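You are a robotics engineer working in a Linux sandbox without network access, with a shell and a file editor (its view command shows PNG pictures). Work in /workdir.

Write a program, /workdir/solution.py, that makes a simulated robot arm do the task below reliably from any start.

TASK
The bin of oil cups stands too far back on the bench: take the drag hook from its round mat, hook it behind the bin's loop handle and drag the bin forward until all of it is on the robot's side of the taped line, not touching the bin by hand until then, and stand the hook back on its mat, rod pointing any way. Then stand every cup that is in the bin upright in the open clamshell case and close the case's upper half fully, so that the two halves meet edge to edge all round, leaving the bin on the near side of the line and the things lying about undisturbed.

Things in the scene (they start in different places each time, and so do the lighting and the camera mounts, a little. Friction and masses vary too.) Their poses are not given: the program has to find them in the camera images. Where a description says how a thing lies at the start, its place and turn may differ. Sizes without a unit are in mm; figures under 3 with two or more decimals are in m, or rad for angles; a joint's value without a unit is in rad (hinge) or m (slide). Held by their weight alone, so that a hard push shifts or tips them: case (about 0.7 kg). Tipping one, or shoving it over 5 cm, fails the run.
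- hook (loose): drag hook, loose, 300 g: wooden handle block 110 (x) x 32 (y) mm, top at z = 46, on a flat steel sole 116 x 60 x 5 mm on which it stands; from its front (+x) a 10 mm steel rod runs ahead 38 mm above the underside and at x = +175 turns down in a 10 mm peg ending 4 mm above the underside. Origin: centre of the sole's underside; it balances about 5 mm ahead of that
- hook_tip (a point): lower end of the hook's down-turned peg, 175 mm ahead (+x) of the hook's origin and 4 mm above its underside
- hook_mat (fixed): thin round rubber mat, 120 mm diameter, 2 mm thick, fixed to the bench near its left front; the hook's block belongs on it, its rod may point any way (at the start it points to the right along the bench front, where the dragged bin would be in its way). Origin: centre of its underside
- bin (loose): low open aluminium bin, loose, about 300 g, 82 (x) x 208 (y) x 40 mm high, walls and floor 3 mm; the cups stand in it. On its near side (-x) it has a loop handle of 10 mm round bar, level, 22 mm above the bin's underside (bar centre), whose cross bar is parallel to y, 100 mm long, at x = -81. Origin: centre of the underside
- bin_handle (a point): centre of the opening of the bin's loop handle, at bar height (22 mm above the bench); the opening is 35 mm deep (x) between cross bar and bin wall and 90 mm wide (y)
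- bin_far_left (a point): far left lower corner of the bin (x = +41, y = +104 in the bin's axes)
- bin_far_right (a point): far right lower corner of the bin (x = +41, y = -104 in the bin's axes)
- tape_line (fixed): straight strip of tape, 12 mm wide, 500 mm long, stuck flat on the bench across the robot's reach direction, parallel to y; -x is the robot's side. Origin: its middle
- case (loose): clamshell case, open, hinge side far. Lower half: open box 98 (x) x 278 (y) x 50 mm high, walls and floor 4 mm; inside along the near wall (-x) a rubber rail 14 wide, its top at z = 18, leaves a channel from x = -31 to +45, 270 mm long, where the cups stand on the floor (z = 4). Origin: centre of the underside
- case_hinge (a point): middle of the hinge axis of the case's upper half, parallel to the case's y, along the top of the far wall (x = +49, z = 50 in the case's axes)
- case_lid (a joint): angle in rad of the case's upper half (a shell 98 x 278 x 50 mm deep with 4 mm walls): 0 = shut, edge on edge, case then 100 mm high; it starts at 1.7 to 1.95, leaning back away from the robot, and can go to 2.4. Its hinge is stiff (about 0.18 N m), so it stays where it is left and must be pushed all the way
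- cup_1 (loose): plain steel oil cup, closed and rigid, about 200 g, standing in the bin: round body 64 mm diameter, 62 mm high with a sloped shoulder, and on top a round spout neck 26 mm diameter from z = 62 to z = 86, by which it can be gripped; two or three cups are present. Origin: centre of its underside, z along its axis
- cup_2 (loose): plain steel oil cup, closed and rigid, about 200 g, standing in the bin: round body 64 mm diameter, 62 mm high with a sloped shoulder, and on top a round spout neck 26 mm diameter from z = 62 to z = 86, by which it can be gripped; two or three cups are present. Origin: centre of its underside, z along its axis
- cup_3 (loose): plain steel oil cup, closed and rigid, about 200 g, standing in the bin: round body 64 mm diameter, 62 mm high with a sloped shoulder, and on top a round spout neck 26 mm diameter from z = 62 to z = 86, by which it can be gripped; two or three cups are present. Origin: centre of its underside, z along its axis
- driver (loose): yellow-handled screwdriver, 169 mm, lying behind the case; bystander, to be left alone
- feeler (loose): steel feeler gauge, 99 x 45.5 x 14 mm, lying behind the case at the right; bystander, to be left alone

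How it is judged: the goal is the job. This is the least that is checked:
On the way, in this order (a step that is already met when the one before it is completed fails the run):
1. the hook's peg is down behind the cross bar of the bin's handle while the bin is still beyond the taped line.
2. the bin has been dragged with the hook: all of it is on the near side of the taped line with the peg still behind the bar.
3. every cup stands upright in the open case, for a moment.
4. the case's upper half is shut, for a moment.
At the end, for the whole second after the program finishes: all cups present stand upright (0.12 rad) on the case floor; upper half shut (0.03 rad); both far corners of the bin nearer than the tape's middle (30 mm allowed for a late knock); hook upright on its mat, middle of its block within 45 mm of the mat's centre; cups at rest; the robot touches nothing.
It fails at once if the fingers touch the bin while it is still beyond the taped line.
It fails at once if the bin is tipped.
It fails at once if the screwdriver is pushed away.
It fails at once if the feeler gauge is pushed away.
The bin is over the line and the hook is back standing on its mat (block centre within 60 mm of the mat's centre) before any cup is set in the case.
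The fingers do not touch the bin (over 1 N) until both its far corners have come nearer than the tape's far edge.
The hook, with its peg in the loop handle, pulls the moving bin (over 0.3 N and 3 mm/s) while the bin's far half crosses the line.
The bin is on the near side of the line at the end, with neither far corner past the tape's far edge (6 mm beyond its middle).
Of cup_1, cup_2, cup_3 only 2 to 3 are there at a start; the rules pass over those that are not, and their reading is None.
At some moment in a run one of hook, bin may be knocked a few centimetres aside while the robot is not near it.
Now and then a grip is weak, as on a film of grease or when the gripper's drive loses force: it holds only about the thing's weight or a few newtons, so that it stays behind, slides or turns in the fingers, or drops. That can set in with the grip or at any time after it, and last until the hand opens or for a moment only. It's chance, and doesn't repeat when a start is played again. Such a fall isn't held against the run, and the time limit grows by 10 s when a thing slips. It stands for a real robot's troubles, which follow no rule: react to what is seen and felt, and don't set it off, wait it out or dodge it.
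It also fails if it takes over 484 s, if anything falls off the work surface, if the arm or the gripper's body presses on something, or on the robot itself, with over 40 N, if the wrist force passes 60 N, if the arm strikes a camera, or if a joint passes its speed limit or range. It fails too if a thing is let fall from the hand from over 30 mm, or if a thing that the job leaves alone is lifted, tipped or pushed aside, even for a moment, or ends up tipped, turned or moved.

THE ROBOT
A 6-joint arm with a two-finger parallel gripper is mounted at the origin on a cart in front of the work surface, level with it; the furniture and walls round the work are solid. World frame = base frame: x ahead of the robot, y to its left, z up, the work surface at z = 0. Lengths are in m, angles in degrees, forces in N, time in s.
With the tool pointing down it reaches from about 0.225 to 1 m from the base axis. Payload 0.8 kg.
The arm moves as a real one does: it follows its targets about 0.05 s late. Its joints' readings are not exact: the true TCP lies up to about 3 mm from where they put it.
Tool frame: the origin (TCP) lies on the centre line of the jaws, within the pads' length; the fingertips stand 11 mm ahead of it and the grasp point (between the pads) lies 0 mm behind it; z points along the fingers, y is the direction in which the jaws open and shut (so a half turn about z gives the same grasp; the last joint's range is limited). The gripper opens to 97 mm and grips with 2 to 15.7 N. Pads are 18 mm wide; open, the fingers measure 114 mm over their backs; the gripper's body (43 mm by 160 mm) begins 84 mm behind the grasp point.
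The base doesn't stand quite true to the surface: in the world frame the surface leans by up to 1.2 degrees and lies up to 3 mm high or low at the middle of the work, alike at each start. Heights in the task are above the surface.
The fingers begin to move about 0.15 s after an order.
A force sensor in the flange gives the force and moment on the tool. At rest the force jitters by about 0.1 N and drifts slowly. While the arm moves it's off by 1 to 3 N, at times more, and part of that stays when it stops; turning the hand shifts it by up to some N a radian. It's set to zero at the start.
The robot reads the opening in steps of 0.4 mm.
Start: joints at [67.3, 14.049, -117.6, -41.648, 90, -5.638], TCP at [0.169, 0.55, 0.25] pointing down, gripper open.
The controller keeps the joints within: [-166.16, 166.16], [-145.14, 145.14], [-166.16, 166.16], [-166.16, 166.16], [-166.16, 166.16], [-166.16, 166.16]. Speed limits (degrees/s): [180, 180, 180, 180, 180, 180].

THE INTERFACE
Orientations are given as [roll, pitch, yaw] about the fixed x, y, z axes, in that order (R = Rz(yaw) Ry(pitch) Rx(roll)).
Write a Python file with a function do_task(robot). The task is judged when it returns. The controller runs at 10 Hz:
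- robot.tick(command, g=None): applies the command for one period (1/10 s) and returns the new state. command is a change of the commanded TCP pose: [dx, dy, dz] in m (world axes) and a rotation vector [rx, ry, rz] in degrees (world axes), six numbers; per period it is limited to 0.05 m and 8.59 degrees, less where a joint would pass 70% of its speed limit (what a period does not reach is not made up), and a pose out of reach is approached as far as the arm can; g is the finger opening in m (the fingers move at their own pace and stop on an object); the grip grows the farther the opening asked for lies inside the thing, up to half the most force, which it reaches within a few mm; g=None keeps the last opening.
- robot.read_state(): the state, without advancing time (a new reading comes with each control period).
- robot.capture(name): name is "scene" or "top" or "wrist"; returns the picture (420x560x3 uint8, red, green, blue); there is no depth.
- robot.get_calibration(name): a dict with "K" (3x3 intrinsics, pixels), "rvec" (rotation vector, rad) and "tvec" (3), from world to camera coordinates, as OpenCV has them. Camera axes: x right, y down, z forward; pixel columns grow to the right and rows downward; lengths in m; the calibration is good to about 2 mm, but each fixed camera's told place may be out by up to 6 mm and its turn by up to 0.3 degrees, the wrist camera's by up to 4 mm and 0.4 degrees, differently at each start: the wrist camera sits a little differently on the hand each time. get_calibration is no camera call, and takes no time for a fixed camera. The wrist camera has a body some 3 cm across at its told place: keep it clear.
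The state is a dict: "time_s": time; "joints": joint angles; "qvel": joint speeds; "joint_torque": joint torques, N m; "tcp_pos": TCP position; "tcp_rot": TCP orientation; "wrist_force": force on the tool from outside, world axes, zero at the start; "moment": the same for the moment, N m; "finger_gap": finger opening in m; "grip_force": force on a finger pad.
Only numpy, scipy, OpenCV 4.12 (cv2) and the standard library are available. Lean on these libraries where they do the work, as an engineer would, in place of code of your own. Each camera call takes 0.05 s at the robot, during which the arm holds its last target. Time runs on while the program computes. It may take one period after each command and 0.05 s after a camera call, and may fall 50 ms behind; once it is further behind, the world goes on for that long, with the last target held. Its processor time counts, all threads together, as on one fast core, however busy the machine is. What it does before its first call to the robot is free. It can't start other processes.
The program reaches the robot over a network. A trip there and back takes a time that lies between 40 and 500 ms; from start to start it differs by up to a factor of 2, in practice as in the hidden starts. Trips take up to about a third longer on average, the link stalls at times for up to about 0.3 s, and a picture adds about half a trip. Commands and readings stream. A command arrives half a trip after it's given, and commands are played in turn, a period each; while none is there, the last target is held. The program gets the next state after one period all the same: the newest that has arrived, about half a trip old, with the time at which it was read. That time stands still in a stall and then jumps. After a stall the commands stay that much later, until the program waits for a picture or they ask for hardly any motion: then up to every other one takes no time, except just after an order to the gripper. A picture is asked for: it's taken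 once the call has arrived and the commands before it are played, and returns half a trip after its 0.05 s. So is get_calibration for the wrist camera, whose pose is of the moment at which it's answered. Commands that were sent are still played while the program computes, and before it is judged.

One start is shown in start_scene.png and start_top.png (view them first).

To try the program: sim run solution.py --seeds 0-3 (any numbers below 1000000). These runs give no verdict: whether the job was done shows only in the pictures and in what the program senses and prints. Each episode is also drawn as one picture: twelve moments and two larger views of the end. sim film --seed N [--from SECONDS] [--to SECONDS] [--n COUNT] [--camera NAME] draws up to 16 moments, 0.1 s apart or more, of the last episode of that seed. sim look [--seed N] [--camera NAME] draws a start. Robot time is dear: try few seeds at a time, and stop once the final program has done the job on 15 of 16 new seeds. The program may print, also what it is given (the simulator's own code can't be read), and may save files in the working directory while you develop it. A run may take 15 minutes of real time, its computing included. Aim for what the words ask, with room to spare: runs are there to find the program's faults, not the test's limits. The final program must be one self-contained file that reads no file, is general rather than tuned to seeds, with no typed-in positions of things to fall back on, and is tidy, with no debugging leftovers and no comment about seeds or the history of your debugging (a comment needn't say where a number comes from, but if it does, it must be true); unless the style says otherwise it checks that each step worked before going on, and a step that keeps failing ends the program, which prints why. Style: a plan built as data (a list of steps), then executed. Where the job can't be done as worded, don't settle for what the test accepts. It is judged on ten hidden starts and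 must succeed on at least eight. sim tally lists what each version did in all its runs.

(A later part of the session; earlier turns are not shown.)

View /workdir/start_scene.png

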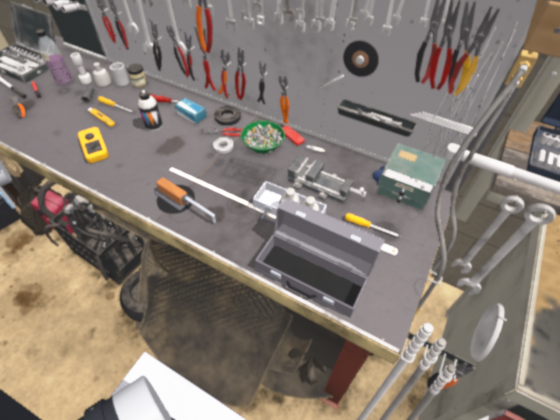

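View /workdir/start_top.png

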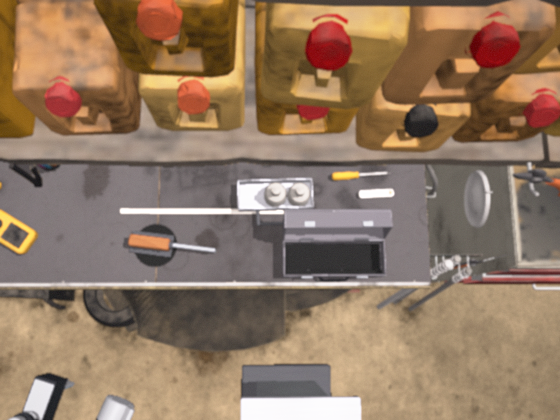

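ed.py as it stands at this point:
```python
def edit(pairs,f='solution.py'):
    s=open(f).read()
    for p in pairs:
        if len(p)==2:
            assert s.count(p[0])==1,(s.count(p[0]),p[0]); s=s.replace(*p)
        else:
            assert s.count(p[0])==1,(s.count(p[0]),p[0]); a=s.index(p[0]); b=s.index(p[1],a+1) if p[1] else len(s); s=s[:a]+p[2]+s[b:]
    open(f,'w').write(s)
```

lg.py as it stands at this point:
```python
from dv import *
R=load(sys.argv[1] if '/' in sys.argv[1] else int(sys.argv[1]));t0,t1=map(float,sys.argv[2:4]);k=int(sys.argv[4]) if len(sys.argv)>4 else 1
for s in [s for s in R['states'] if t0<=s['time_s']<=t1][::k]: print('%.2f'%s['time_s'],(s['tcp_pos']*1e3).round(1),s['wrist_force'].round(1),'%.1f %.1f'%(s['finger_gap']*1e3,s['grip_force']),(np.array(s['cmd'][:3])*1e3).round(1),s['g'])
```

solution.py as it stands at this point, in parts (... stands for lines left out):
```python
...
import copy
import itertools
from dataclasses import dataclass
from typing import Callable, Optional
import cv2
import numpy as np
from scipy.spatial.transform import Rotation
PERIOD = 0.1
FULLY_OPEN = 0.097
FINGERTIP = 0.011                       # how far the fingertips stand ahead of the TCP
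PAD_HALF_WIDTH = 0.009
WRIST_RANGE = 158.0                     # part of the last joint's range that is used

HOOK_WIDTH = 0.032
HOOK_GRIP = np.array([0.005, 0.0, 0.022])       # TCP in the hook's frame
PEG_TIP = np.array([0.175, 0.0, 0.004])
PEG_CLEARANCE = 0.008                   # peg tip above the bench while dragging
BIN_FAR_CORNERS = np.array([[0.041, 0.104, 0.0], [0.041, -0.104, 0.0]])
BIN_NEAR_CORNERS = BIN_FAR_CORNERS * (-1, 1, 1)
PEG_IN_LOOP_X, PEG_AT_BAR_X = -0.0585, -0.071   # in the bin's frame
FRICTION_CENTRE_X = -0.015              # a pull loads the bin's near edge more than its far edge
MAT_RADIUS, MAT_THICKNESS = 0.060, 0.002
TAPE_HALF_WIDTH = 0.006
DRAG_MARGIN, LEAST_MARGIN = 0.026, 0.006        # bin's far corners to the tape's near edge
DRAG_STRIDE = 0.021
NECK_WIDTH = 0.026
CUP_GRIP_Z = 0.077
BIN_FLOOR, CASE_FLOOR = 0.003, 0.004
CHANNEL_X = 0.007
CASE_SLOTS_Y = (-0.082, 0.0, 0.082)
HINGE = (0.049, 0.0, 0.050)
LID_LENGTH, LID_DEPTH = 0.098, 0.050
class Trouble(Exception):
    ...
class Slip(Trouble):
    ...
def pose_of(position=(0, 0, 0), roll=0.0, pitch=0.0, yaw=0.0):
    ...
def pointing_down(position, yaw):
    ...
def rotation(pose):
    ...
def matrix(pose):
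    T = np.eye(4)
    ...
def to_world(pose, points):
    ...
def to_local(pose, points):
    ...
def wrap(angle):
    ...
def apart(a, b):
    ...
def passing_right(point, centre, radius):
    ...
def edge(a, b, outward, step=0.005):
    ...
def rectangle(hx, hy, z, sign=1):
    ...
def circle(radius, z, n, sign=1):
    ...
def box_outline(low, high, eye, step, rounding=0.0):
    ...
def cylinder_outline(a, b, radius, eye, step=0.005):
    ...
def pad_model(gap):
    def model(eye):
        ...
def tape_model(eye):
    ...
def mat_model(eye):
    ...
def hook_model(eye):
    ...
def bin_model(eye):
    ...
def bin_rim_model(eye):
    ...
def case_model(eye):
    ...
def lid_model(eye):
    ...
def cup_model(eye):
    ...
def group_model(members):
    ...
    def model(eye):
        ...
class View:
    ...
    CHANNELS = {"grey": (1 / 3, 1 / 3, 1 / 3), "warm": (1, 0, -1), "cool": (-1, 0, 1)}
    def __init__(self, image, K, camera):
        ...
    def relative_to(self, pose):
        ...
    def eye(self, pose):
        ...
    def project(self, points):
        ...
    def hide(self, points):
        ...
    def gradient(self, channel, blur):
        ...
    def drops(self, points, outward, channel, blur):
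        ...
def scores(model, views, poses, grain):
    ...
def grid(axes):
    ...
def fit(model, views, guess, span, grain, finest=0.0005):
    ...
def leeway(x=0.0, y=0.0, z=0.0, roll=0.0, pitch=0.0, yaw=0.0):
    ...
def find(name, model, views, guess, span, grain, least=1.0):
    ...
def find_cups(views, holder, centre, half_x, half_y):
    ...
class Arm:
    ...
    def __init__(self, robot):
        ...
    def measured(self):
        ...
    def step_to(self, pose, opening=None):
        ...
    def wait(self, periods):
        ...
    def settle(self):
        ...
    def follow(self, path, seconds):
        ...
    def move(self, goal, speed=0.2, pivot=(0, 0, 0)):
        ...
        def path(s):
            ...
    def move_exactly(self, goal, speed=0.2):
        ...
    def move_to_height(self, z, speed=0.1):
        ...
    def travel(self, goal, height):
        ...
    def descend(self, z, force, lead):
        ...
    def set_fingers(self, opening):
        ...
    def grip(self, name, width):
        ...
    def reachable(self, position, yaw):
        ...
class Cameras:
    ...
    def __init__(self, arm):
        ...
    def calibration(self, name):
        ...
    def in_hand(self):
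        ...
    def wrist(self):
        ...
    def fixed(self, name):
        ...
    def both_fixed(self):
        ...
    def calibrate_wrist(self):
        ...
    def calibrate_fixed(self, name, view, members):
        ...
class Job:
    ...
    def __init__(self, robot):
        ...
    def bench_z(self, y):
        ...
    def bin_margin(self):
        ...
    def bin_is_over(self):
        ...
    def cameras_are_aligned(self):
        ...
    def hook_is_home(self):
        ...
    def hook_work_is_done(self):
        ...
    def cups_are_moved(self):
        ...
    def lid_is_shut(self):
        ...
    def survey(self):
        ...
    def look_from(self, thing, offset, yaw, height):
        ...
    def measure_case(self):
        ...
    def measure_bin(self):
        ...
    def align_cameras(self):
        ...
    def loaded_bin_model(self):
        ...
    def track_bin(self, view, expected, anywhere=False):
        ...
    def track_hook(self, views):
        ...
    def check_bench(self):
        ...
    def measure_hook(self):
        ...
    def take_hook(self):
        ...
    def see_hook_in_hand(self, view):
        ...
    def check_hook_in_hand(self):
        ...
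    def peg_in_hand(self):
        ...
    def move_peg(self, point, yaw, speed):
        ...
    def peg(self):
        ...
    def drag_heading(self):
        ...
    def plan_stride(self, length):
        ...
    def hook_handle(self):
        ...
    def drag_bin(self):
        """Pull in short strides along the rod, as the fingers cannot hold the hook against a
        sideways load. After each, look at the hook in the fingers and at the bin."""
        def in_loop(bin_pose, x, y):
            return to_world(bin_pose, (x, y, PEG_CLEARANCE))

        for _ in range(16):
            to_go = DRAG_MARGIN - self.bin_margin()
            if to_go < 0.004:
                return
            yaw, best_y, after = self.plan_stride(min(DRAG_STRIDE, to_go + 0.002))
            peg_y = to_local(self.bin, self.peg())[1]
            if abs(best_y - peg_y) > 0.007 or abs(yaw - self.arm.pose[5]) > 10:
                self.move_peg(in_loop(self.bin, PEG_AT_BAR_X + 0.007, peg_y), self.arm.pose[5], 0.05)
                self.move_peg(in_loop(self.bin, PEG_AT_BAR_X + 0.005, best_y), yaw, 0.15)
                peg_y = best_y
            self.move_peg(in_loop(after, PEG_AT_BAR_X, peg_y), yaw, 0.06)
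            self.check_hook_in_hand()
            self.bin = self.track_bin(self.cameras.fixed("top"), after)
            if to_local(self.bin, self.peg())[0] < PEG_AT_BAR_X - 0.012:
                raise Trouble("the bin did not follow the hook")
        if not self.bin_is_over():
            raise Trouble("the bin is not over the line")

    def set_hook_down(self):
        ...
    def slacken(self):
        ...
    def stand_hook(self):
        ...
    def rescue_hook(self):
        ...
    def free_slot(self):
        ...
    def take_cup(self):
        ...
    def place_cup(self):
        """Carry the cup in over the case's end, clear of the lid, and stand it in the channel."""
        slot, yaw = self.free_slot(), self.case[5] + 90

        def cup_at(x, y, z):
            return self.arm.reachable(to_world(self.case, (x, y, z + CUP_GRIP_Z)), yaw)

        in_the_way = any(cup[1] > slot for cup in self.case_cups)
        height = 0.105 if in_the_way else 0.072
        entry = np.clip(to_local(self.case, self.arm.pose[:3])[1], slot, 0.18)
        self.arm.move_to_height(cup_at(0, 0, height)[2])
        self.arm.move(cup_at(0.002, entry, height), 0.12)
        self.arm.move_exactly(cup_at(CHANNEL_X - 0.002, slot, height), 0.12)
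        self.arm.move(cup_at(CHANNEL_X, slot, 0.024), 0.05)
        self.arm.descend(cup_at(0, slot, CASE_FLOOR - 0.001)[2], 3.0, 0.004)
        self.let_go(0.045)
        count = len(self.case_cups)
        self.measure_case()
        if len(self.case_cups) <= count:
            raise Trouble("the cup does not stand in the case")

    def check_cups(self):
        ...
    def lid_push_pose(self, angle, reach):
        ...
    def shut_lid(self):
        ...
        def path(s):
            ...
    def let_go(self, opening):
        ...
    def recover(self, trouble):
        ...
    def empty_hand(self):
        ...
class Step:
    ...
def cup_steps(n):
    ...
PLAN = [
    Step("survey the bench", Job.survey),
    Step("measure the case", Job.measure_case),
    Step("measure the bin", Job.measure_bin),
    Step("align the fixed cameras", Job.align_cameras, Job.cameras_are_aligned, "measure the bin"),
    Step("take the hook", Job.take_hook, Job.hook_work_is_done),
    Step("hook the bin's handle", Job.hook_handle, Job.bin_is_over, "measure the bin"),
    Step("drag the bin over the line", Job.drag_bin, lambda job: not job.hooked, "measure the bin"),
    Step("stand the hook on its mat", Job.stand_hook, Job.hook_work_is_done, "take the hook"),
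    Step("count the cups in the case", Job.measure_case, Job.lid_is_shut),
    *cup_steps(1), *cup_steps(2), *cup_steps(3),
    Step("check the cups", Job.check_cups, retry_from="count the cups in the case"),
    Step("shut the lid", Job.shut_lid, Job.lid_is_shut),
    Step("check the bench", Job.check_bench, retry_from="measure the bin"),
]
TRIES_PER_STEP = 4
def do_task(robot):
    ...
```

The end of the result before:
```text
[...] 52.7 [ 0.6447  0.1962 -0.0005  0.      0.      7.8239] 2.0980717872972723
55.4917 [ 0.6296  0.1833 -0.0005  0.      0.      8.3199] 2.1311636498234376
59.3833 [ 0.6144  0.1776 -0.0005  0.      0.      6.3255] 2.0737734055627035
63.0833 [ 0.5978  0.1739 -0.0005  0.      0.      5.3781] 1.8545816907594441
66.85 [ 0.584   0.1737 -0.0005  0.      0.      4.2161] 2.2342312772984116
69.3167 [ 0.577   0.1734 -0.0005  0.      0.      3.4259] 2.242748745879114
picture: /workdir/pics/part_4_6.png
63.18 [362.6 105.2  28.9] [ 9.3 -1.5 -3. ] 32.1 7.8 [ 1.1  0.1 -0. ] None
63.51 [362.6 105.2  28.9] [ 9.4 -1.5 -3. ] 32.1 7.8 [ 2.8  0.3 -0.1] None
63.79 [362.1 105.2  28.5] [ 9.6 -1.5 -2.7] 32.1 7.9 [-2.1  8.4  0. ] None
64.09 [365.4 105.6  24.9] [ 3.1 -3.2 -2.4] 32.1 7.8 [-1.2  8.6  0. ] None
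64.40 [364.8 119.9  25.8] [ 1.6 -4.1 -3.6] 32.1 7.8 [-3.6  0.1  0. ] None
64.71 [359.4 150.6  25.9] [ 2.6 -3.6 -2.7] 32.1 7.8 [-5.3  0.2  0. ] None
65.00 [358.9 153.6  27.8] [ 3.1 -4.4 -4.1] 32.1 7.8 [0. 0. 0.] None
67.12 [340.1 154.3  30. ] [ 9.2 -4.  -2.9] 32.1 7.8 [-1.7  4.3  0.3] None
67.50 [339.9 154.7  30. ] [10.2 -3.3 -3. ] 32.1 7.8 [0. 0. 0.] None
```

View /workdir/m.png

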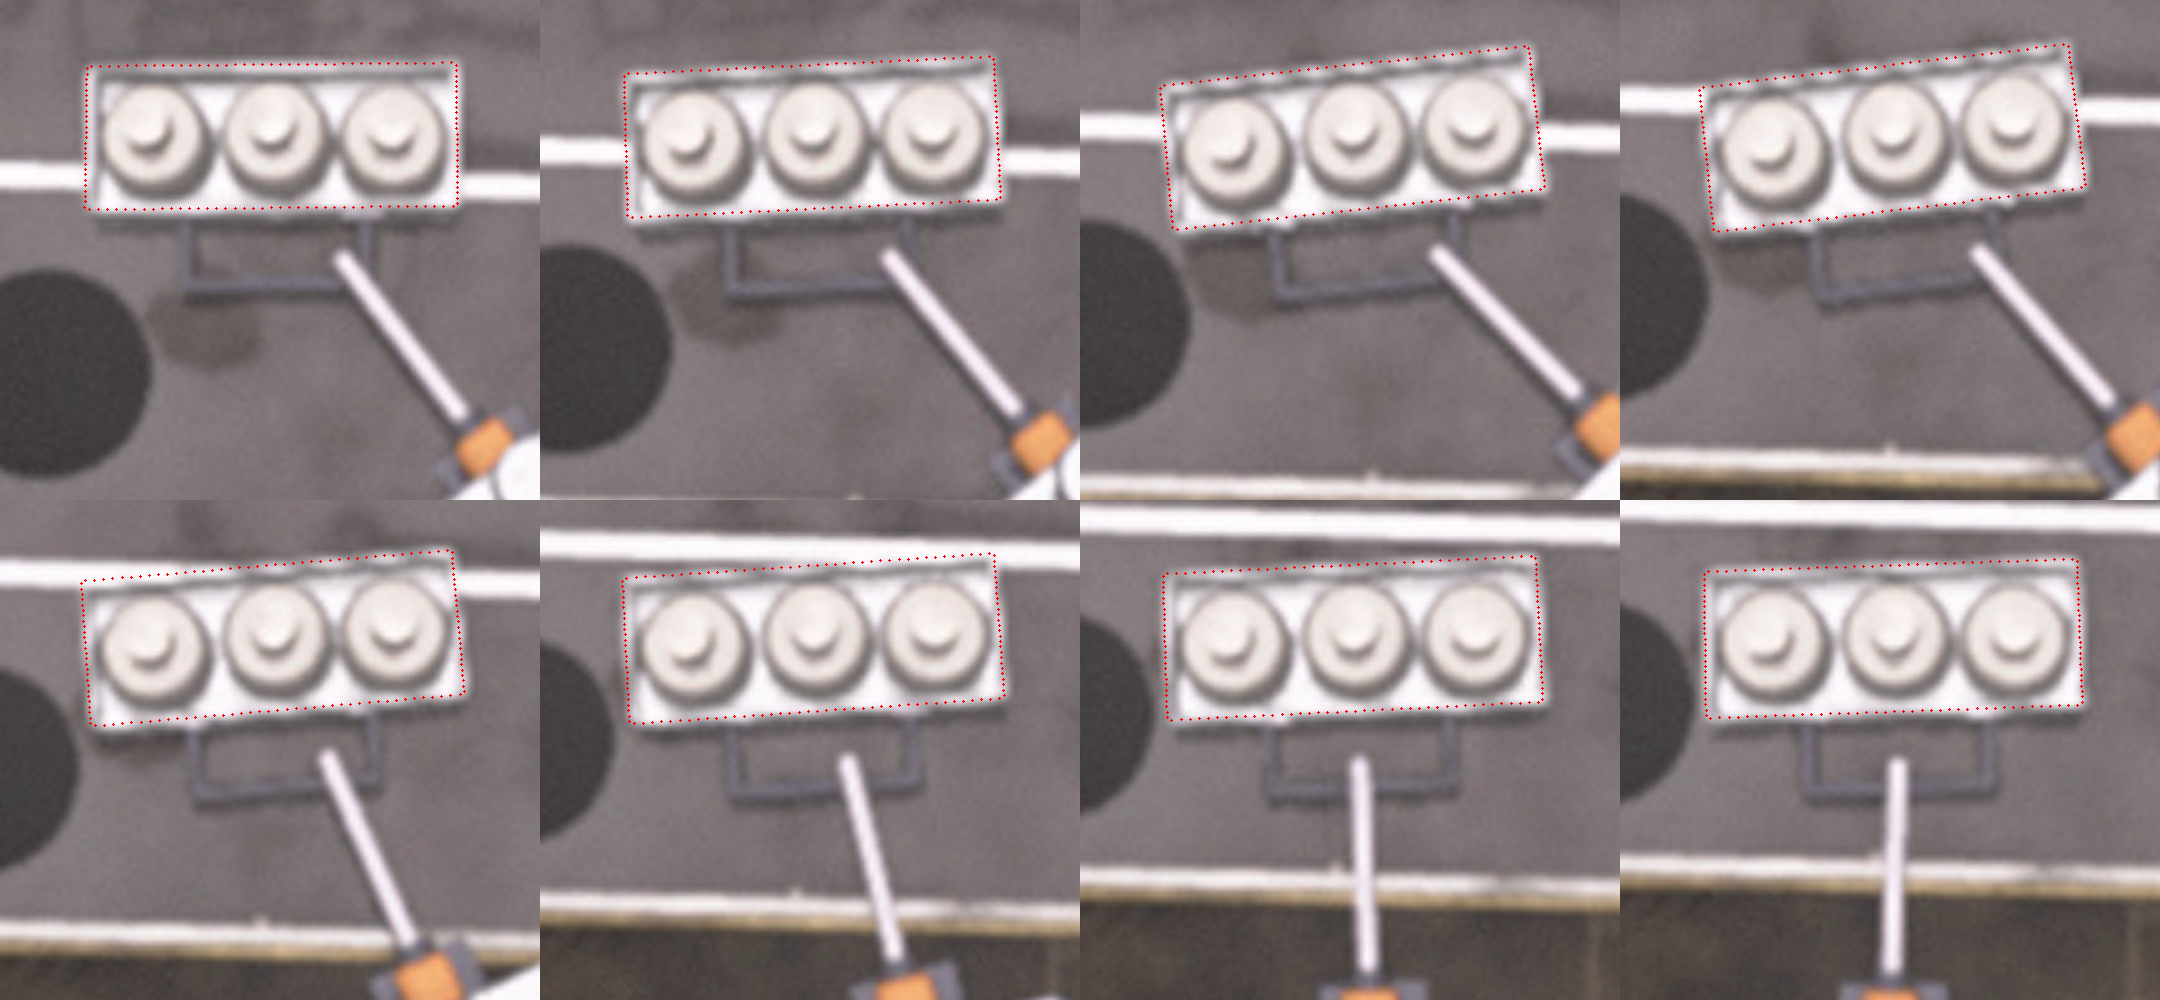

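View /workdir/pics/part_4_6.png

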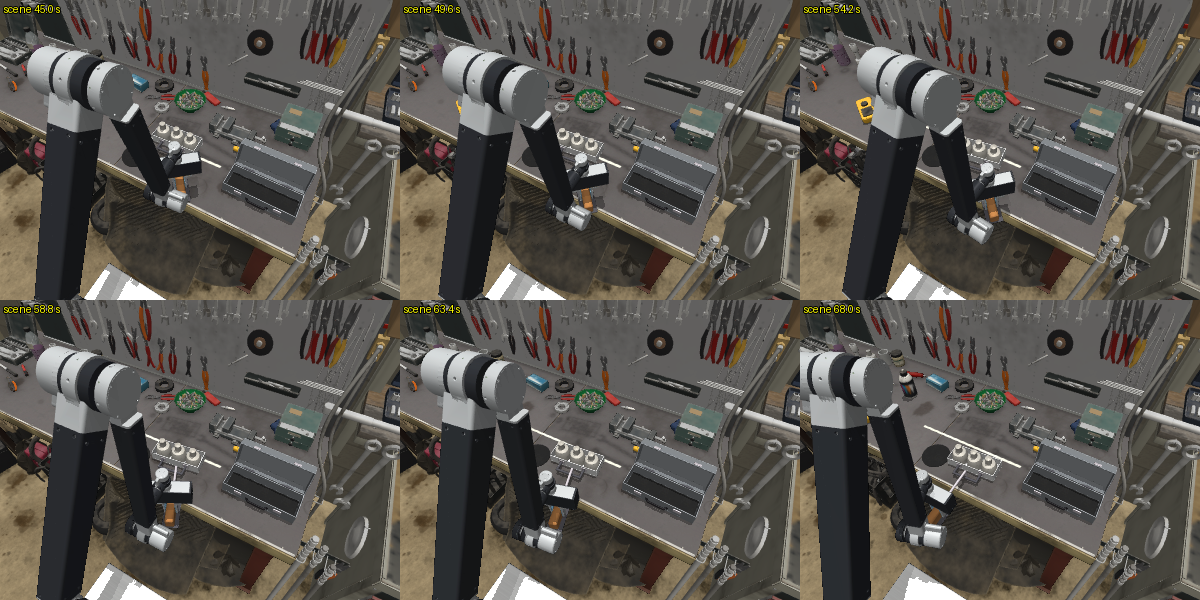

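```bash
cd /workdir; python3 - <<'E'
import pickle,glob,numpy as np,cv2
sh,log=pickle.load(open(sorted(glob.glob('d/p1*'))[0],'rb'))
a,b=sh[9],sh[10]
cv2.imwrite('m.png',np.hstack([cv2.resize(a[1][60:220,170:330,::-1],None,fx=5,fy=5,interpolation=cv2.INTER_CUBIC),cv2.resize(b[1][160:320,200:360,::-1],None,fx=5,fy=5,interpolation=cv2.INTER_CUBIC)]))
E
```

View /workdir/m.png

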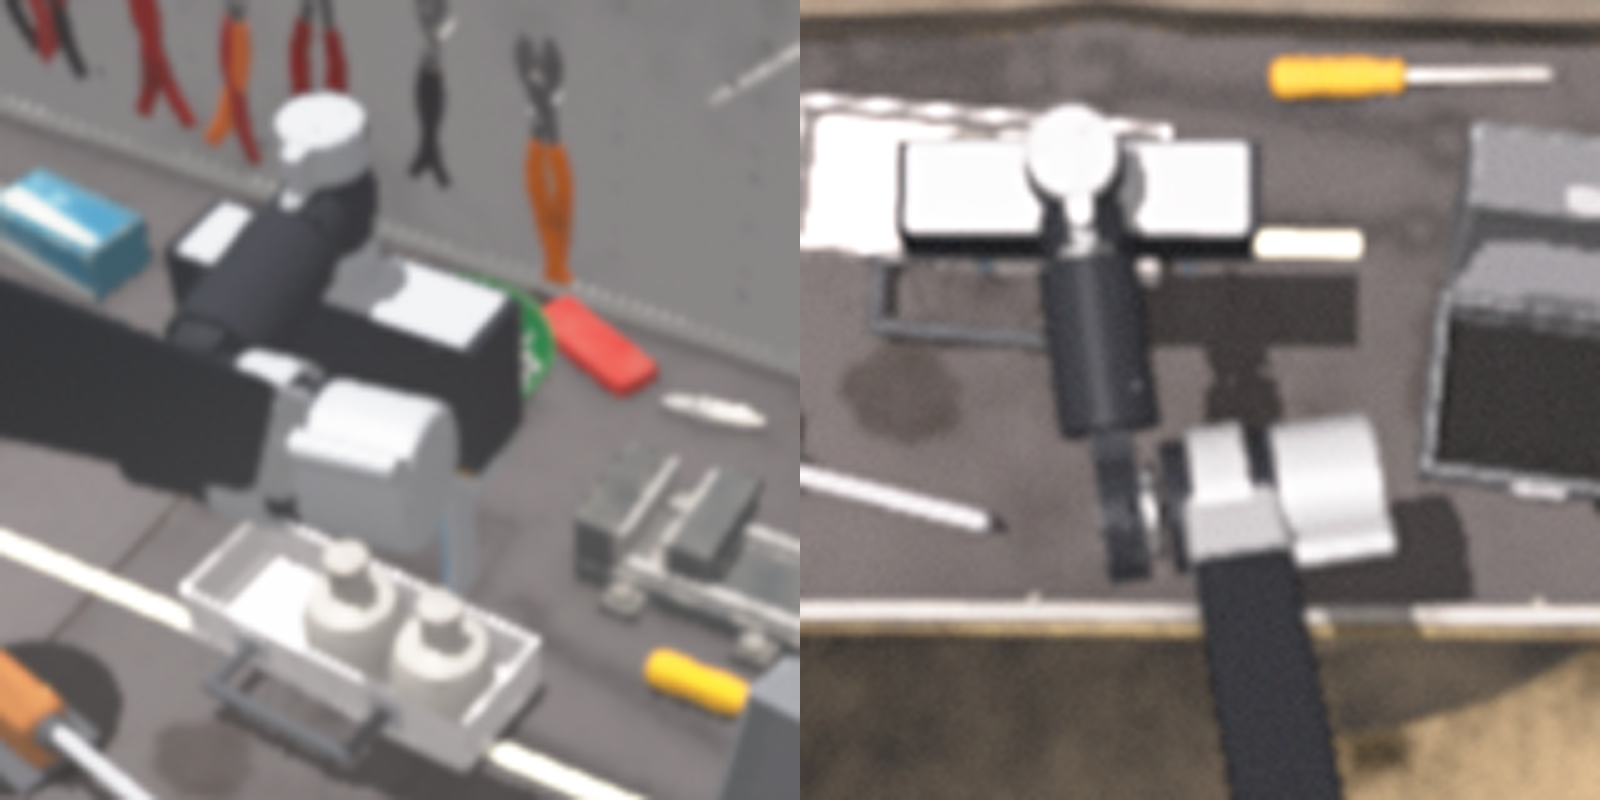

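```bash
cd /workdir; python3 - <<'E'
from ed import edit
edit([
('''        def in_loop(bin_pose, x, y):
            return to_world(bin_pose, (x, y, PEG_CLEARANCE))
''','''        def in_loop(bin_pose, x, y, z=PEG_CLEARANCE):
            return to_world(bin_pose, (x, y, z))
'''),
('in_loop(after, PEG_AT_BAR_X, peg_y), yaw','in_loop(after, PEG_AT_BAR_X, peg_y, PEG_CLEARANCE - ARM_RISE), yaw'),
('BIN_FAR_CORNERS = np','ARM_RISE = 0.003                        # the arm gives way upwards under the pull\nBIN_FAR_CORNERS = np'),
('''            if to_local(self.bin, self.peg())[0] < PEG_AT_BAR_X - 0.012:''','''            if to_local(self.bin, self.peg())[0] < PEG_AT_BAR_X - 0.016:'''),
('CASE_FLOOR - 0.001)[2], 3.0','CASE_FLOOR + 0.001)[2], 3.0'),
])
E
cat solution.py harness.txt > dbg.py; sim run dbg.py --seeds 10-17 > o.txt; grep -E "^seed|peaks|trouble|Giv|Done|END|pkl|Trace|Error" o.txt
```

```text
seed 10: ran (234.7 s, 11.77 s of it while the program computed)
  peaks (forces smoothed over 0.04 s; joint_speed as a share of its limit): {'wrist_N': 12.39, 'joint_speed': 0.54}
     131.4 s    trouble: the thing slipped out of the fingers
    Done: bin over the line, hook on its mat, cups in the shut case.
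    END margin 0.029 hook-mat 0.004 bin [ 0.5751  0.1295 -0.0015 -0.4851] case [ 0.5415 -0.2145 -0.0065 -4.6159] cups [array([ 0.0055, -0.083 ]), array([ 0.007 , -0.0015]), array([0.0055, 0.082 ])]
    d/r_1799217523686.pkl
seed 11: ran (197.84 s, 7.99 s of it while the program computed)
  peaks (forces smoothed over 0.04 s; joint_speed as a share of its limit): {'wrist_N': 15.57, 'joint_speed': 0.54}
     175.1 s    trouble: the lid did not come down on the case (5 mm proud)
    Done: bin over the line, hook on its mat, cups in the shut case.
    END margin 0.029 hook-mat 0.001 bin [ 0.5837  0.1348 -0.0015  0.2089] case [ 0.572  -0.2045 -0.0085 -6.4623] cups [array([ 0.007 , -0.0815]), array([ 0.007, -0.001])]
    d/r_1799217497932.pkl
seed 12: ran (189.34 s, 8.5 s of it while the program computed)
  peaks (forces smoothed over 0.04 s; joint_speed as a share of its limit): {'wrist_N': 15.18, 'joint_speed': 0.52}
    Done: bin over the line, hook on its mat, cups in the shut case.
    END margin 0.024 hook-mat 0.006 bin [ 0.5725  0.2323 -0.0005  3.4761] case [ 0.535  -0.041  -0.005  -4.6159] cups [array([ 0.005 , -0.0835]), array([ 0.007, -0.002])]
    d/r_1799217486972.pkl
seed 13: ran (233.52 s, 9.24 s of it while the program computed)
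  peaks (forces smoothed over 0.04 s; joint_speed as a share of its limit): {'wrist_N': 15.9, 'joint_speed': 0.51}
      69.7 s    trouble: the hook is off its mat
     210.6 s    trouble: the lid did not come down on the case (3 mm proud)
    Done: bin over the line, hook on its mat, cups in the shut case.
    END margin 0.027 hook-mat 0.003 bin [ 0.5857  0.2065  0.     -1.2344] case [ 0.6225 -0.0795 -0.0055 -3.3234] cups [array([ 0.007, -0.081]), array([ 0.0065, -0.001 ])]
    d/r_1799217516329.pkl
seed 14: ran (249.27 s, 15.02 s of it while the program computed)
  peaks (forces smoothed over 0.04 s; joint_speed as a share of its limit): {'wrist_N': 6.75, 'joint_speed': 0.54}
      57.1 s    trouble: the bin did not follow the hook
     171.9 s    trouble: a cup is neither in the bin nor upright in the case
     189.8 s    trouble: a cup is neither in the bin nor upright in the case
     208.4 s    trouble: a cup is neither in the bin nor upright in the case
     226.6 s    trouble: a cup is neither in the bin nor upright in the case
     245.0 s    trouble: a cup is neither in the bin nor upright in the case
    Giving up: 'take cup 1' keeps failing: a cup is neither in the bin nor upright in the case
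    END margin 0.023 hook-mat 0.006 bin [ 0.5781  0.1763 -0.0005  2.8625] case [ 0.5285 -0.105  -0.005   4.8005] cups [array([ 0.0065, -0.083 ])]
    d/r_1799217689674.pkl
seed 15: ran (170.4 s, 9.57 s of it while the program computed)
  peaks (forces smoothed over 0.04 s; joint_speed as a share of its limit): {'wrist_N': 10.3, 'joint_speed': 0.53}
    Done: bin over the line, hook on its mat, cups in the shut case.
    END margin 0.024 hook-mat 0.004 bin [ 0.5703  0.1886 -0.001   4.039 ] case [ 0.589  -0.1495 -0.0065 -6.2776] cups [array([ 0.0075, -0.084 ]), array([ 0.0065, -0.0025])]
    d/r_1799217645145.pkl
seed 16: ran (178.06 s, 9.82 s of it while the program computed)
  peaks (forces smoothed over 0.04 s; joint_speed as a share of its limit): {'wrist_N': 15.16, 'joint_speed': 0.54}
    Done: bin over the line, hook on its mat, cups in the shut case.
    END margin 0.023 hook-mat 0.003 bin [ 0.567   0.1581 -0.0005  5.6826] case [ 0.537  -0.1755 -0.006  -2.031 ] cups [array([ 0.006, -0.082]), array([ 0.006 , -0.0015])]
    d/r_1799217667220.pkl
seed 17: ran (164.17 s, 8.86 s of it while the program computed)
  peaks (forces smoothed over 0.04 s; joint_speed as a share of its limit): {'wrist_N': 14.46, 'joint_speed': 0.54}
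    Done: bin over the line, hook on its mat, cups in the shut case.
    END margin 0.027 hook-mat 0.002 bin [ 0.5746  0.2003  0.     -2.0582] case [ 0.613  -0.127  -0.0065 -2.031 ] cups [array([ 0.0065, -0.0815]), array([ 0.0065, -0.001 ])]
    d/r_1799217664028.pkl
seed 10 drawn, picture: /workdir/pics/film_38_10.png
seed 11 drawn, picture: /workdir/pics/film_38_11.png
seed 12 drawn, picture: /workdir/pics/film_38_12.png
seed 13 drawn, picture: /workdir/pics/film_38_13.png
seed 14 drawn, picture: /workdir/pics/film_38_14.png
seed 15 drawn, picture: /workdir/pics/film_38_15.png
seed 16 drawn, picture: /workdir/pics/film_38_16.png
seed 17 drawn, picture: /workdir/pics/film_38_17.png
```

```bash
cd /workdir; sed -n '/^seed 14: ran/,/^seed 15: ran/p' o.txt | head -130; grep "descend goal 0.09\|descend goal 0.10" o.txt; python3 lg.py d/r_1799217523686.pkl 126 134 2;  python3 lg.py d/r_1799217497932.pkl 163 175 4
```

View /workdir/pics/film_38_14.png

```text
seed 14: ran (249.27 s, 15.02 s of it while the program computed)
  peaks (forces smoothed over 0.04 s; joint_speed as a share of its limit): {'wrist_N': 6.75, 'joint_speed': 0.54}
  printed:
       0.0 s  survey the bench
            pad_model [-0.0025  0.0015 -0.0015  0.      0.      0.    ] 2.41 (0.1s)
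            mat_model [0.5515 0.344  0.     0.     0.     0.    ] 1.63 (0.0s)
            bin_model [0.6955 0.223  0.     0.     0.     0.    ] 2.13 (0.4s)
            case_model [ 0.524  -0.1015  0.      0.      0.      4.9852] 1.81 (1.4s)
            hook_model [   0.5565    0.3405    0.        0.        0.     -117.1979] 2.94 (0.8s)
            tape_model [0.6515 0.263  0.     0.     0.     0.    ] 2.41 (0.1s)
            tape_model [0.45  0.344 0.    0.    0.    0.   ] 2.57 (0.0s)
       0.0 s  measure the case
            case_model [ 0.528  -0.1035  0.      0.      0.      4.9852] 1.46 (0.6s)
            case_model [ 0.528  -0.1045 -0.005   0.      0.      4.8005] 1.87 (0.2s)
      12.9 s  measure the bin
            bin_model [ 0.6921  0.2339  0.      0.      0.     -0.5453] 1.34 (0.2s)
            bin_rim_model [ 0.6981  0.2199  0.      0.      0.     -0.5453] 1.81 (0.5s)
            bin_rim_model [ 0.6971  0.2189  0.001   0.      0.     -0.5453] 2.23 (0.1s)
            cup_model [-0.003  0.067  0.003  0.     0.     0.   ] 1.14 (0.0s)
            cup_model [-0.003 -0.002  0.003  0.     0.     0.   ] 1.12 (0.0s)
            cup_model [-0.007 -0.07   0.003  0.     0.     0.   ] 0.41 (0.0s)
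      20.2 s  align the fixed cameras
            group_model [-0.003  0.003  0.     0.     0.     0.   ] 2.02 (0.0s)
            group_model [-0.0015  0.004   0.      0.      0.      0.    ] 1.68 (0.1s)
            tape_model [0.653  0.26   0.0018 0.     0.     0.    ] 2.52 (0.0s)
            mat_model [0.553  0.3395 0.0033 0.     0.     0.    ] 1.65 (0.0s)
      20.2 s  take the hook
            hook_model [   0.5585    0.332     0.0033    0.        0.     -111.5204] 1.29 (0.1s)
            hook_model [   0.5585    0.336     0.0033    0.        0.     -117.3599] 2.62 (0.1s)
            hook_model [   0.5575    0.335     0.0033    0.        0.     -117.1977] 2.25 (0.7s)
            mat_model [0.5535 0.338  0.0033 0.     0.     0.    ] 1.37 (0.0s)
            hook_model [ -0.005   0.      0.027 180.      0.      0.   ] 1.98 (0.1s)
            hook_model [ -0.005   0.      0.027 180.      0.      0.   ] 1.95 (0.1s)
      32.2 s  hook the bin's handle
            stride bin [ 0.6971  0.2189 -0.5453] peg [-0.2192 -0.0416] hand [-0.005  0.027  0.   ] F [ 0.6  1.  -3.9] -> yaw 34 b -0.019 after [ 0.6798  0.2072 -0.259 ]
            hook_model [ -0.005    0.       0.027  180.       0.       0.1622] 2.01 (0.1s)
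            bin_model [ 0.6811  0.2189  0.001   0.      0.     -0.5453] 2.39 (0.0s)
            group_model [0.6971 0.2199 0.001  0.     0.     0.6515] 1.86 (0.2s)
            group_model [0.6971 0.2199 0.001  0.     0.     0.6515] 1.86 (0.2s)
            group_model [0.     0.0015 0.     0.     0.     0.    ] 1.82 (0.0s)
            hook_model [ -0.005   0.      0.027 180.      0.     -0.   ] 2.01 (0.1s)
      40.9 s  drag the bin over the line
            stride bin [ 0.6971  0.2189 -0.5453] peg [-0.0588 -0.0183] hand [-0.005  0.027 -0.   ] F [-0.2  0.4 -2.3] -> yaw 34 b -0.019 after [ 0.6798  0.2072 -0.259 ]
            hook_model [ -0.005    0.       0.0265 180.       0.       0.4865] 1.96 (0.1s)
            group_model [0.6803 0.2122 0.001  0.     0.     1.4165] 2.03 (0.2s)
            stride bin [0.6803 0.2122 1.4165] peg [-0.0713 -0.0224] hand [-0.005   0.0265  0.4865] F [ 4.5  2.7 -3.6] -> yaw 34 b -0.020 after [0.6627 0.2002 0.6728]
            hook_model [ -0.005    0.       0.0265 180.       0.       0.3243] 1.96 (0.1s)
            group_model [0.6607 0.2037 0.001  0.     0.     2.827 ] 1.93 (0.2s)
            stride bin [0.6607 0.2037 2.827 ] peg [-0.0702 -0.0229] hand [-0.005   0.0265  0.3243] F [ 2.5  1.9 -2.7] -> yaw 35 b -0.022 after [0.643  0.1913 1.3428]
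            hook_model [ -0.005    0.       0.0265 180.       0.       0.4865] 1.94 (0.1s)
            group_model [0.6425 0.1953 0.001  0.     0.     3.9757] 1.95 (0.2s)
            stride bin [0.6425 0.1953 3.9757] peg [-0.0715 -0.0241] hand [-0.005   0.0265  0.4865] F [ 4.4  2.6 -3.6] -> yaw 36 b -0.024 after [0.6248 0.1825 1.8884]
            hook_model [ -0.005    0.       0.0265 180.       0.       0.4865] 1.90 (0.0s)
            group_model [0.6243 0.1835 0.001  0.     0.     3.0852] 2.02 (0.2s)
            stride bin [0.6243 0.1835 3.0852] peg [-0.071  -0.0236] hand [-0.005   0.0265  0.4865] F [ 4.3  2.3 -3.4] -> yaw 25 b -0.007 after [0.6047 0.1743 1.4655]
            hook_model [ -0.0055   0.       0.026  180.       0.       0.3243] 1.65 (0.1s)
            group_model [0.6057 0.1763 0.001  0.     0.     2.9016] 1.70 (0.2s)
            stride bin [0.6057 0.1763 2.9016] peg [-0.0729 -0.0072] hand [-0.0055  0.026   0.3243] F [ 4.5  2.  -3.8] -> yaw 6 b 0.014 after [0.5843 0.1738 1.3782]
            hook_model [ -0.007    0.       0.0255 180.       0.      -0.3244] 1.40 (0.1s)
            group_model [0.6043 0.1758 0.001  0.     0.     3.293 ] 1.64 (0.2s)
      57.1 s    trouble: the bin did not follow the hook
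            descend goal 0.0273 at 0.0289 contact True F [-3.4 -2.2  5.4]
      71.4 s  measure the bin
            bin_model [0.6118 0.1765 0.001  0.     0.     1.112 ] 2.64 (0.1s)
            bin_rim_model [0.6118 0.1765 0.001  0.     0.     1.112 ] 2.34 (0.3s)
            bin_rim_model [0.6118 0.1765 0.     0.     0.     1.112 ] 2.63 (0.1s)
            cup_model [-0.0035 -0.002   0.003   0.      0.      0.    ] 1.30 (0.0s)
            cup_model [-0.0035  0.068   0.003   0.      0.      0.    ] 1.15 (0.0s)
      77.6 s  take the hook
            hook_model [0.5565 0.3385 0.0033 0.     0.     0.4863] 1.99 (0.1s)
            hook_model [0.554  0.3395 0.0033 0.     0.     3.558 ] 1.62 (0.1s)
            hook_model [0.5565 0.338  0.0033 0.     0.     0.4863] 2.24 (0.6s)
            mat_model [0.555  0.3395 0.0033 0.     0.     0.    ] 1.32 (0.0s)
            hook_model [ -0.0055   0.       0.0265 180.       0.       0.    ] 1.52 (0.1s)
            hook_model [ -0.0055   0.       0.0265 180.       0.       0.    ] 1.61 (0.0s)
      88.1 s  hook the bin's handle
            stride bin [0.6118 0.1765 1.112 ] peg [0.1223 0.1606] hand [-0.0055  0.0265  0.    ] F [ 0.3  0.1 -3.5] -> yaw 13 b 0.006 after [0.5912 0.1716 0.5282]
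            hook_model [ -0.0055   0.       0.027  180.       0.       0.1622] 1.85 (0.1s)
            bin_model [0.6118 0.1765 0.     0.     0.     1.112 ] 2.58 (0.0s)
            group_model [0.6108 0.176  0.     0.     0.     1.112 ] 2.00 (0.2s)
            group_model [0.6108 0.176  0.     0.     0.     1.112 ] 2.00 (0.2s)
            group_model [-0.001  -0.0005  0.      0.      0.      0.    ] 2.00 (0.0s)
            hook_model [ -0.006    0.       0.0285 180.       0.      -0.1622] 1.48 (0.1s)
      97.0 s  drag the bin over the line
            stride bin [0.6118 0.1765 1.112 ] peg [-0.0592  0.007 ] hand [-0.006   0.0285 -0.1622] F [ 0.3 -0.1 -2.7] -> yaw 13 b 0.006 after [0.5912 0.1716 0.5282]
            hook_model [ -0.006    0.       0.027  180.       0.       0.1622] 1.36 (0.1s)
            group_model [0.5917 0.1756 0.     0.     0.     0.2902] 1.93 (0.3s)
            stride bin [0.5917 0.1756 0.2902] peg [-0.0713  0.0018] hand [-0.006   0.027   0.1622] F [ 2.2  0.8 -3.6] -> yaw -0 b 0.019 after [0.5774 0.1756 0.1872]
            hook_model [ -0.007    0.       0.027  180.       0.      -0.1622] 1.26 (0.1s)
            group_model [0.5834 0.1756 0.     0.     0.     3.0429] 2.21 (0.3s)
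            stride bin [0.5834 0.1756 3.0429] peg [-0.0769  0.0238] hand [-0.007   0.027  -0.1622] F [-0.2  0.  -3.9] -> yaw -0 b 0.020 after [0.5723 0.1754 2.2135]
            hook_model [ -0.008    0.       0.03   180.       0.      -0.6487] 1.21 (0.1s)
            group_model [0.5778 0.1764 0.     0.     0.     3.1654] 2.20 (0.2s)
     104.5 s  stand the hook on its mat
            descend goal 0.0273 at 0.0279 contact True F [-2.1 -1.6  3.3]
     119.6 s  count the cups in the case
            case_model [ 0.528  -0.1045 -0.005   0.      0.      4.8005] 1.76 (0.5s)
            case_model [ 0.528  -0.105  -0.0055  0.      0.      4.8005] 1.82 (0.2s)
     127.3 s  check the bench before cup 1
            hook_model [0.5605 0.3405 0.0033 0.     0.     0.    ] 2.89 (0.1s)
            bin_model [0.5778 0.1764 0.     0.     0.     3.1654] 2.92 (0.0s)
            group_model [0.5778 0.1764 0.     0.     0.     3.1654] 2.19 (0.2s)
            group_model [0.5778 0.1764 0.     0.     0.     3.1654] 2.19 (0.2s)
     128.6 s  look in the bin for cup 1
            bin_model [0.5781 0.1764 0.     0.     0.     2.9837] 2.98 (0.1s)
            bin_rim_model [0.5781 0.1764 0.     0.     0.     2.9837] 2.55 (0.5s)
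            bin_rim_model [ 0.5781  0.1764 -0.0005  0.      0.      2.9837] 2.78 (0.2s)
            cup_model [-0.004 -0.002  0.003  0.     0.     0.   ] 1.18 (0.0s)
            cup_model [-0.0035  0.0675  0.003   0.      0.      0.    ] 0.89 (0.0s)
     136.3 s  take cup 1
     143.8 s  stand cup 1 in the case
            descend goal 0.0765 at 0.0764 contact False F [-1.3 -0.   0.3]
            case_model [ 0.528  -0.105  -0.0055  0.      0.      4.8005] 1.58 (0.6s)
            case_model [ 0.528  -0.1055 -0.0055  0.      0.      4.8005] 1.67 (0.2s)
            cup_model [ 0.0065 -0.083   0.004   0.      0.      0.    ] 2.38 (0.0s)
     162.8 s  check the bench before cup 2
            hook_model [0.5605 0.3405 0.0033 0.     0.     0.    ] 2.89 (0.1s)
            bin_model [ 0.5781  0.1764 -0.0005  0.      0.      2.9837] 2.96 (0.0s)
            group_model [ 0.5771  0.1764 -0.0005  0.      0.      3.226 ] 2.76 (0.1s)
            group_model [ 0.5771  0.1764 -0.0005  0.      0.      3.226 ] 2.76 (0.1s)
     163.9 s  look in the bin for cup 2
            bin_model [ 0.5783  0.1764 -0.0005  0.      0.      2.8625] 2.93 (0.1s)
            bin_rim_model [ 0.5783  0.1764 -0.0005  0.      0.      2.8625] 2.47 (0.3s)
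            bin_rim_model [0.5783 0.1759 0.     0.     0.     2.8625] 2.76 (0.1s)
            cup_model [-0.0035  0.0675  0.003   0.      0.      0.    ] 0.86 (0.0s)
     171.9 s  take cup 2
     171.9 s    trouble: a cup is neither in the bin nor upright in the case
     174.4 s  count the cups in the case
            case_model [ 0.528  -0.1055 -0.0055  0.      0.      4.8005] 1.64 (0.5s)
            case_model [ 0.5285 -0.105  -0.0055  0.      0.      4.8005] 1.70 (0.2s)
            descend goal 0.0985 at 0.1075 contact True F [-2.3  3.2 10.9]
            descend goal 0.0965 at 0.1077 contact False F [-2.1  1.9  0.8]
            descend goal 0.0965 at 0.1075 contact True F [-10.7   4.6  13.5]
            descend goal 0.1000 at 0.1093 contact True F [-6.1  1.9 12.6]
            descend goal 0.0995 at 0.1088 contact False F [2.  2.9 0.8]
            descend goal 0.0995 at 0.1087 contact True F [-6.6  3.7 12.8]
            descend goal 0.0985 at 0.1081 contact True F [-4.3 -1.4  9.1]
            descend goal 0.0990 at 0.1078 contact True F [-9.8  3.5 14.3]
            descend goal 0.0985 at 0.1083 contact True F [-2.8 -0.5  7.7]
126.12 [524.5 163.9 156.9] [0.4 2.2 1.2] 52.1 0.0 [ 4.6 -3.2 -3.9] None
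126.32 [534.7 156.5 148.2] [0.1 1.3 0.3] 52.1 0.0 [ 3.9 -2.8 -3.3] None
126.48 [543.  150.5 141. ] [-0.4  1.2  0.9] 52.1 0.0 [ 3.1 -2.2 -2.6] None
126.70 [553.1 143.2 132.3] [-0.1  0.3  0.8] 52.1 0.0 [ 2.  -1.4 -1.7] None
126.92 [561.8 137.  124.8] [ 0.1 -0.6  0.6] 52.1 0.0 [ 0.9 -0.6 -0.8] None
127.12 [568.1 132.5 119.4] [-0.3 -0.8  1.3] 52.1 0.0 [0. 0. 0.] None
127.84 [574.4 128.4 114. ] [ 0.  -1.   0.1] 52.1 0.0 [0. 0. 0.] None
128.10 [574.4 128.4 114. ] [ 0.  -1.   0.3] 52.1 0.0 [ 0.   0.  -1.1] None
128.21 [574.4 128.5 114. ] [-0.  -0.9  0.4] 52.1 0.0 [ 0.   0.  -4.7] None
128.48 [574.5 128.5 114. ] [-0.4 -0.4  0.4] 52.1 0.0 [ 0.   0.  -6.1] None
128.68 [575.4 128.6 112.2] [-0.3 -0.5  0.3] 52.1 0.0 [ 0.   0.  -4.7] None
128.83 [576.7 128.7 105.8] [-0.  -1.1  0.7] 52.1 0.0 [ 0.   0.  -1.1] None
129.07 [576.  128.6  91. ] [ 0.4 -0.3  0.3] 52.1 0.0 [0. 0. 0.] None
129.75 [574.4 128.5  78.8] [ 0.5 -0.6 -0.8] 25.1 7.9 [0. 0. 0.] None
129.97 [574.1 128.5  78.7] [-1.4 -0.9  1.9] 24.7 7.9 [0. 0. 0.] None
130.18 [573.9 128.5  78.6] [-1.4 -0.6  1.9] 24.7 7.9 [0. 0. 0.] None
130.32 [573.9 128.5  78.6] [-1.2 -0.7  2.2] 24.7 7.9 [0.  0.  2.5] None
130.55 [573.9 128.5  78.6] [-1.3 -0.5  1.7] 24.7 7.9 [0.  0.  5.4] None
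130.75 [573.9 128.5  78.6] [-1.5 -0.5  2.2] 24.7 7.9 [0.  0.  7.2] None
130.90 [572.9 128.3  79.5] [ 0.1 -1.3 -1.6] 24.7 7.8 [0.  0.  7.6] None
131.14 [571.6 128.2  93.1] [ 0.3 -0.9 -0.9] 23.1 7.8 [0.  0.  6.4] None
131.15 [571.5 128.2  93.6] [ 0.1 -0.7 -0.4] 22.7 7.8 [0.  0.  4.1] None
131.56 [574.7 128.5 122.5] [-0.  -0.9  0.2] 0.4 0.0 [0.  0.  2.9] None
131.78 [573.2 128.4 126.7] [-0.7 -1.  -0.6] 0.4 0.0 [0.  0.  7.1] None
131.97 [574.4 128.5 140.1] [ 0.4 -1.5 -0.5] 0.4 0.0 [0. 0. 0.] 0.055
132.15 [574.3 128.5 146.3] [-0.2 -0.7  0.1] 0.4 0.0 [0. 0. 0.] None
132.95 [574.8 128.6 167.7] [-0.2 -0.8 -0.3] 36.1 0.0 [0. 0. 0.] None
133.19 [574.8 128.6 167.7] [-0.3 -1.1 -0.4] 54.9 0.0 [0. 0. 0.] None
133.43 [574.8 128.5 167.6] [-0.3 -1.1  0.2] 54.9 0.0 [0. 0. 0.] None
133.63 [574.8 128.5 167.6] [-0.2 -0.8 -0.1] 54.9 0.0 [0. 0. 2.] None
133.80 [574.7 128.5 167.3] [ 0.1 -1.1  0.1] 54.9 0.0 [0. 0. 8.] None
163.10 [ 544.5 -201.5  107.8] [-1.8  1.8  0.6] 40.0 0.0 [0. 0. 0.] None
163.47 [ 544.5 -201.4  107.8] [-2.1  1.9  0.5] 40.0 0.0 [0. 0. 0.] None
163.90 [ 544.5 -201.5  107.8] [-1.9  2.   0.7] 40.0 0.0 [0. 0. 0.] None
164.22 [ 544.5 -201.4  107.8] [-1.8  1.8  0.7] 40.0 0.0 [0. 0. 0.] None
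164.67 [ 544.5 -201.5  107.8] [-2.   1.8  0.3] 40.0 0.0 [0. 0. 0.] None
165.07 [ 544.5 -201.5  107.8] [-2.1  2.   0.6] 40.0 0.0 [0. 0. 0.] None
165.48 [ 544.5 -201.5  107.8] [-2.   2.   0.5] 40.0 0.0 [0. 0. 0.] None
165.87 [ 544.5 -201.5  107.8] [-2.1  2.1  0.6] 40.0 0.0 [0. 0. 0.] None
166.30 [ 544.5 -201.5  107.8] [-1.9  1.9  0.3] 40.0 0.0 [0. 0. 0.] None
166.66 [ 544.5 -201.5  107.8] [-1.9  1.9  0.5] 40.0 0.0 [0. 0. 0.] None
167.11 [ 544.5 -201.5  107.8] [-2.   1.7  0.7] 40.0 0.0 [0. 0. 0.] None
167.51 [ 544.5 -201.5  107.8] [-2.   1.9  0.7] 40.0 0.0 [0. 0. 0.] None
167.86 [ 544.5 -201.4  107.8] [-1.9  1.8  0.4] 40.0 0.0 [0. 0. 0.] None
168.28 [ 544.5 -201.5  107.8] [-1.8  1.9  0.4] 40.0 0.0 [0. 0. 0.] None
168.67 [ 544.5 -201.5  107.8] [-1.7  1.7  0.6] 40.0 0.0 [0. 0. 0.] None
169.08 [ 544.5 -201.5  107.8] [-1.9  1.9  0.7] 40.0 0.0 [0. 0. 0.] None
169.49 [ 544.5 -201.4  107.8] [-2.   1.7  0.7] 40.0 0.0 [0. 0. 0.] None
169.82 [ 544.5 -201.5  107.8] [-2.1  1.8  0.5] 40.0 0.0 [0. 0. 0.] None
170.31 [ 544.5 -201.5  107.8] [-1.9  1.9  0.8] 40.0 0.0 [0. 0. 0.] None
170.68 [ 544.5 -201.5  107.8] [-2.   1.7  0.4] 40.0 0.0 [0. 0. 0.] None
171.06 [ 544.5 -201.4  107.8] [-1.8  1.5  0.6] 40.0 0.0 [0. 0. 0.] None
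171.50 [ 544.5 -201.5  107.8] [-1.7  1.6  0.7] 40.0 0.0 [0. 0. 0.] None
171.88 [ 544.5 -201.5  107.8] [-1.7  1.7  0.7] 40.0 0.0 [0. 0. 0.] None
172.29 [ 544.5 -201.5  107.8] [-1.8  1.6  0.6] 40.0 0.0 [0. 0. 0.] None
172.68 [ 544.5 -201.5  107.8] [-2.   1.7  0.6] 40.0 0.0 [0. 0. 0.] None
173.04 [ 544.5 -201.4  107.8] [-1.9  1.8  0.6] 40.0 0.0 [0. 0. 0.] None
173.47 [ 544.5 -201.4  107.8] [-2.   1.7  0.7] 40.0 0.0 [0. 0. 0.] None
173.88 [ 544.5 -201.5  107.7] [-2.1  1.9  0.8] 40.0 0.0 [0. 0. 0.] None
174.25 [ 544.5 -201.4  107.8] [-1.8  1.9  0.6] 40.0 0.0 [0.  0.  9.6] None
174.67 [ 541.6 -200.   116. ] [-2.9  2.6  0.2] 40.0 0.0 [ 0.   0.  11.2] None
```

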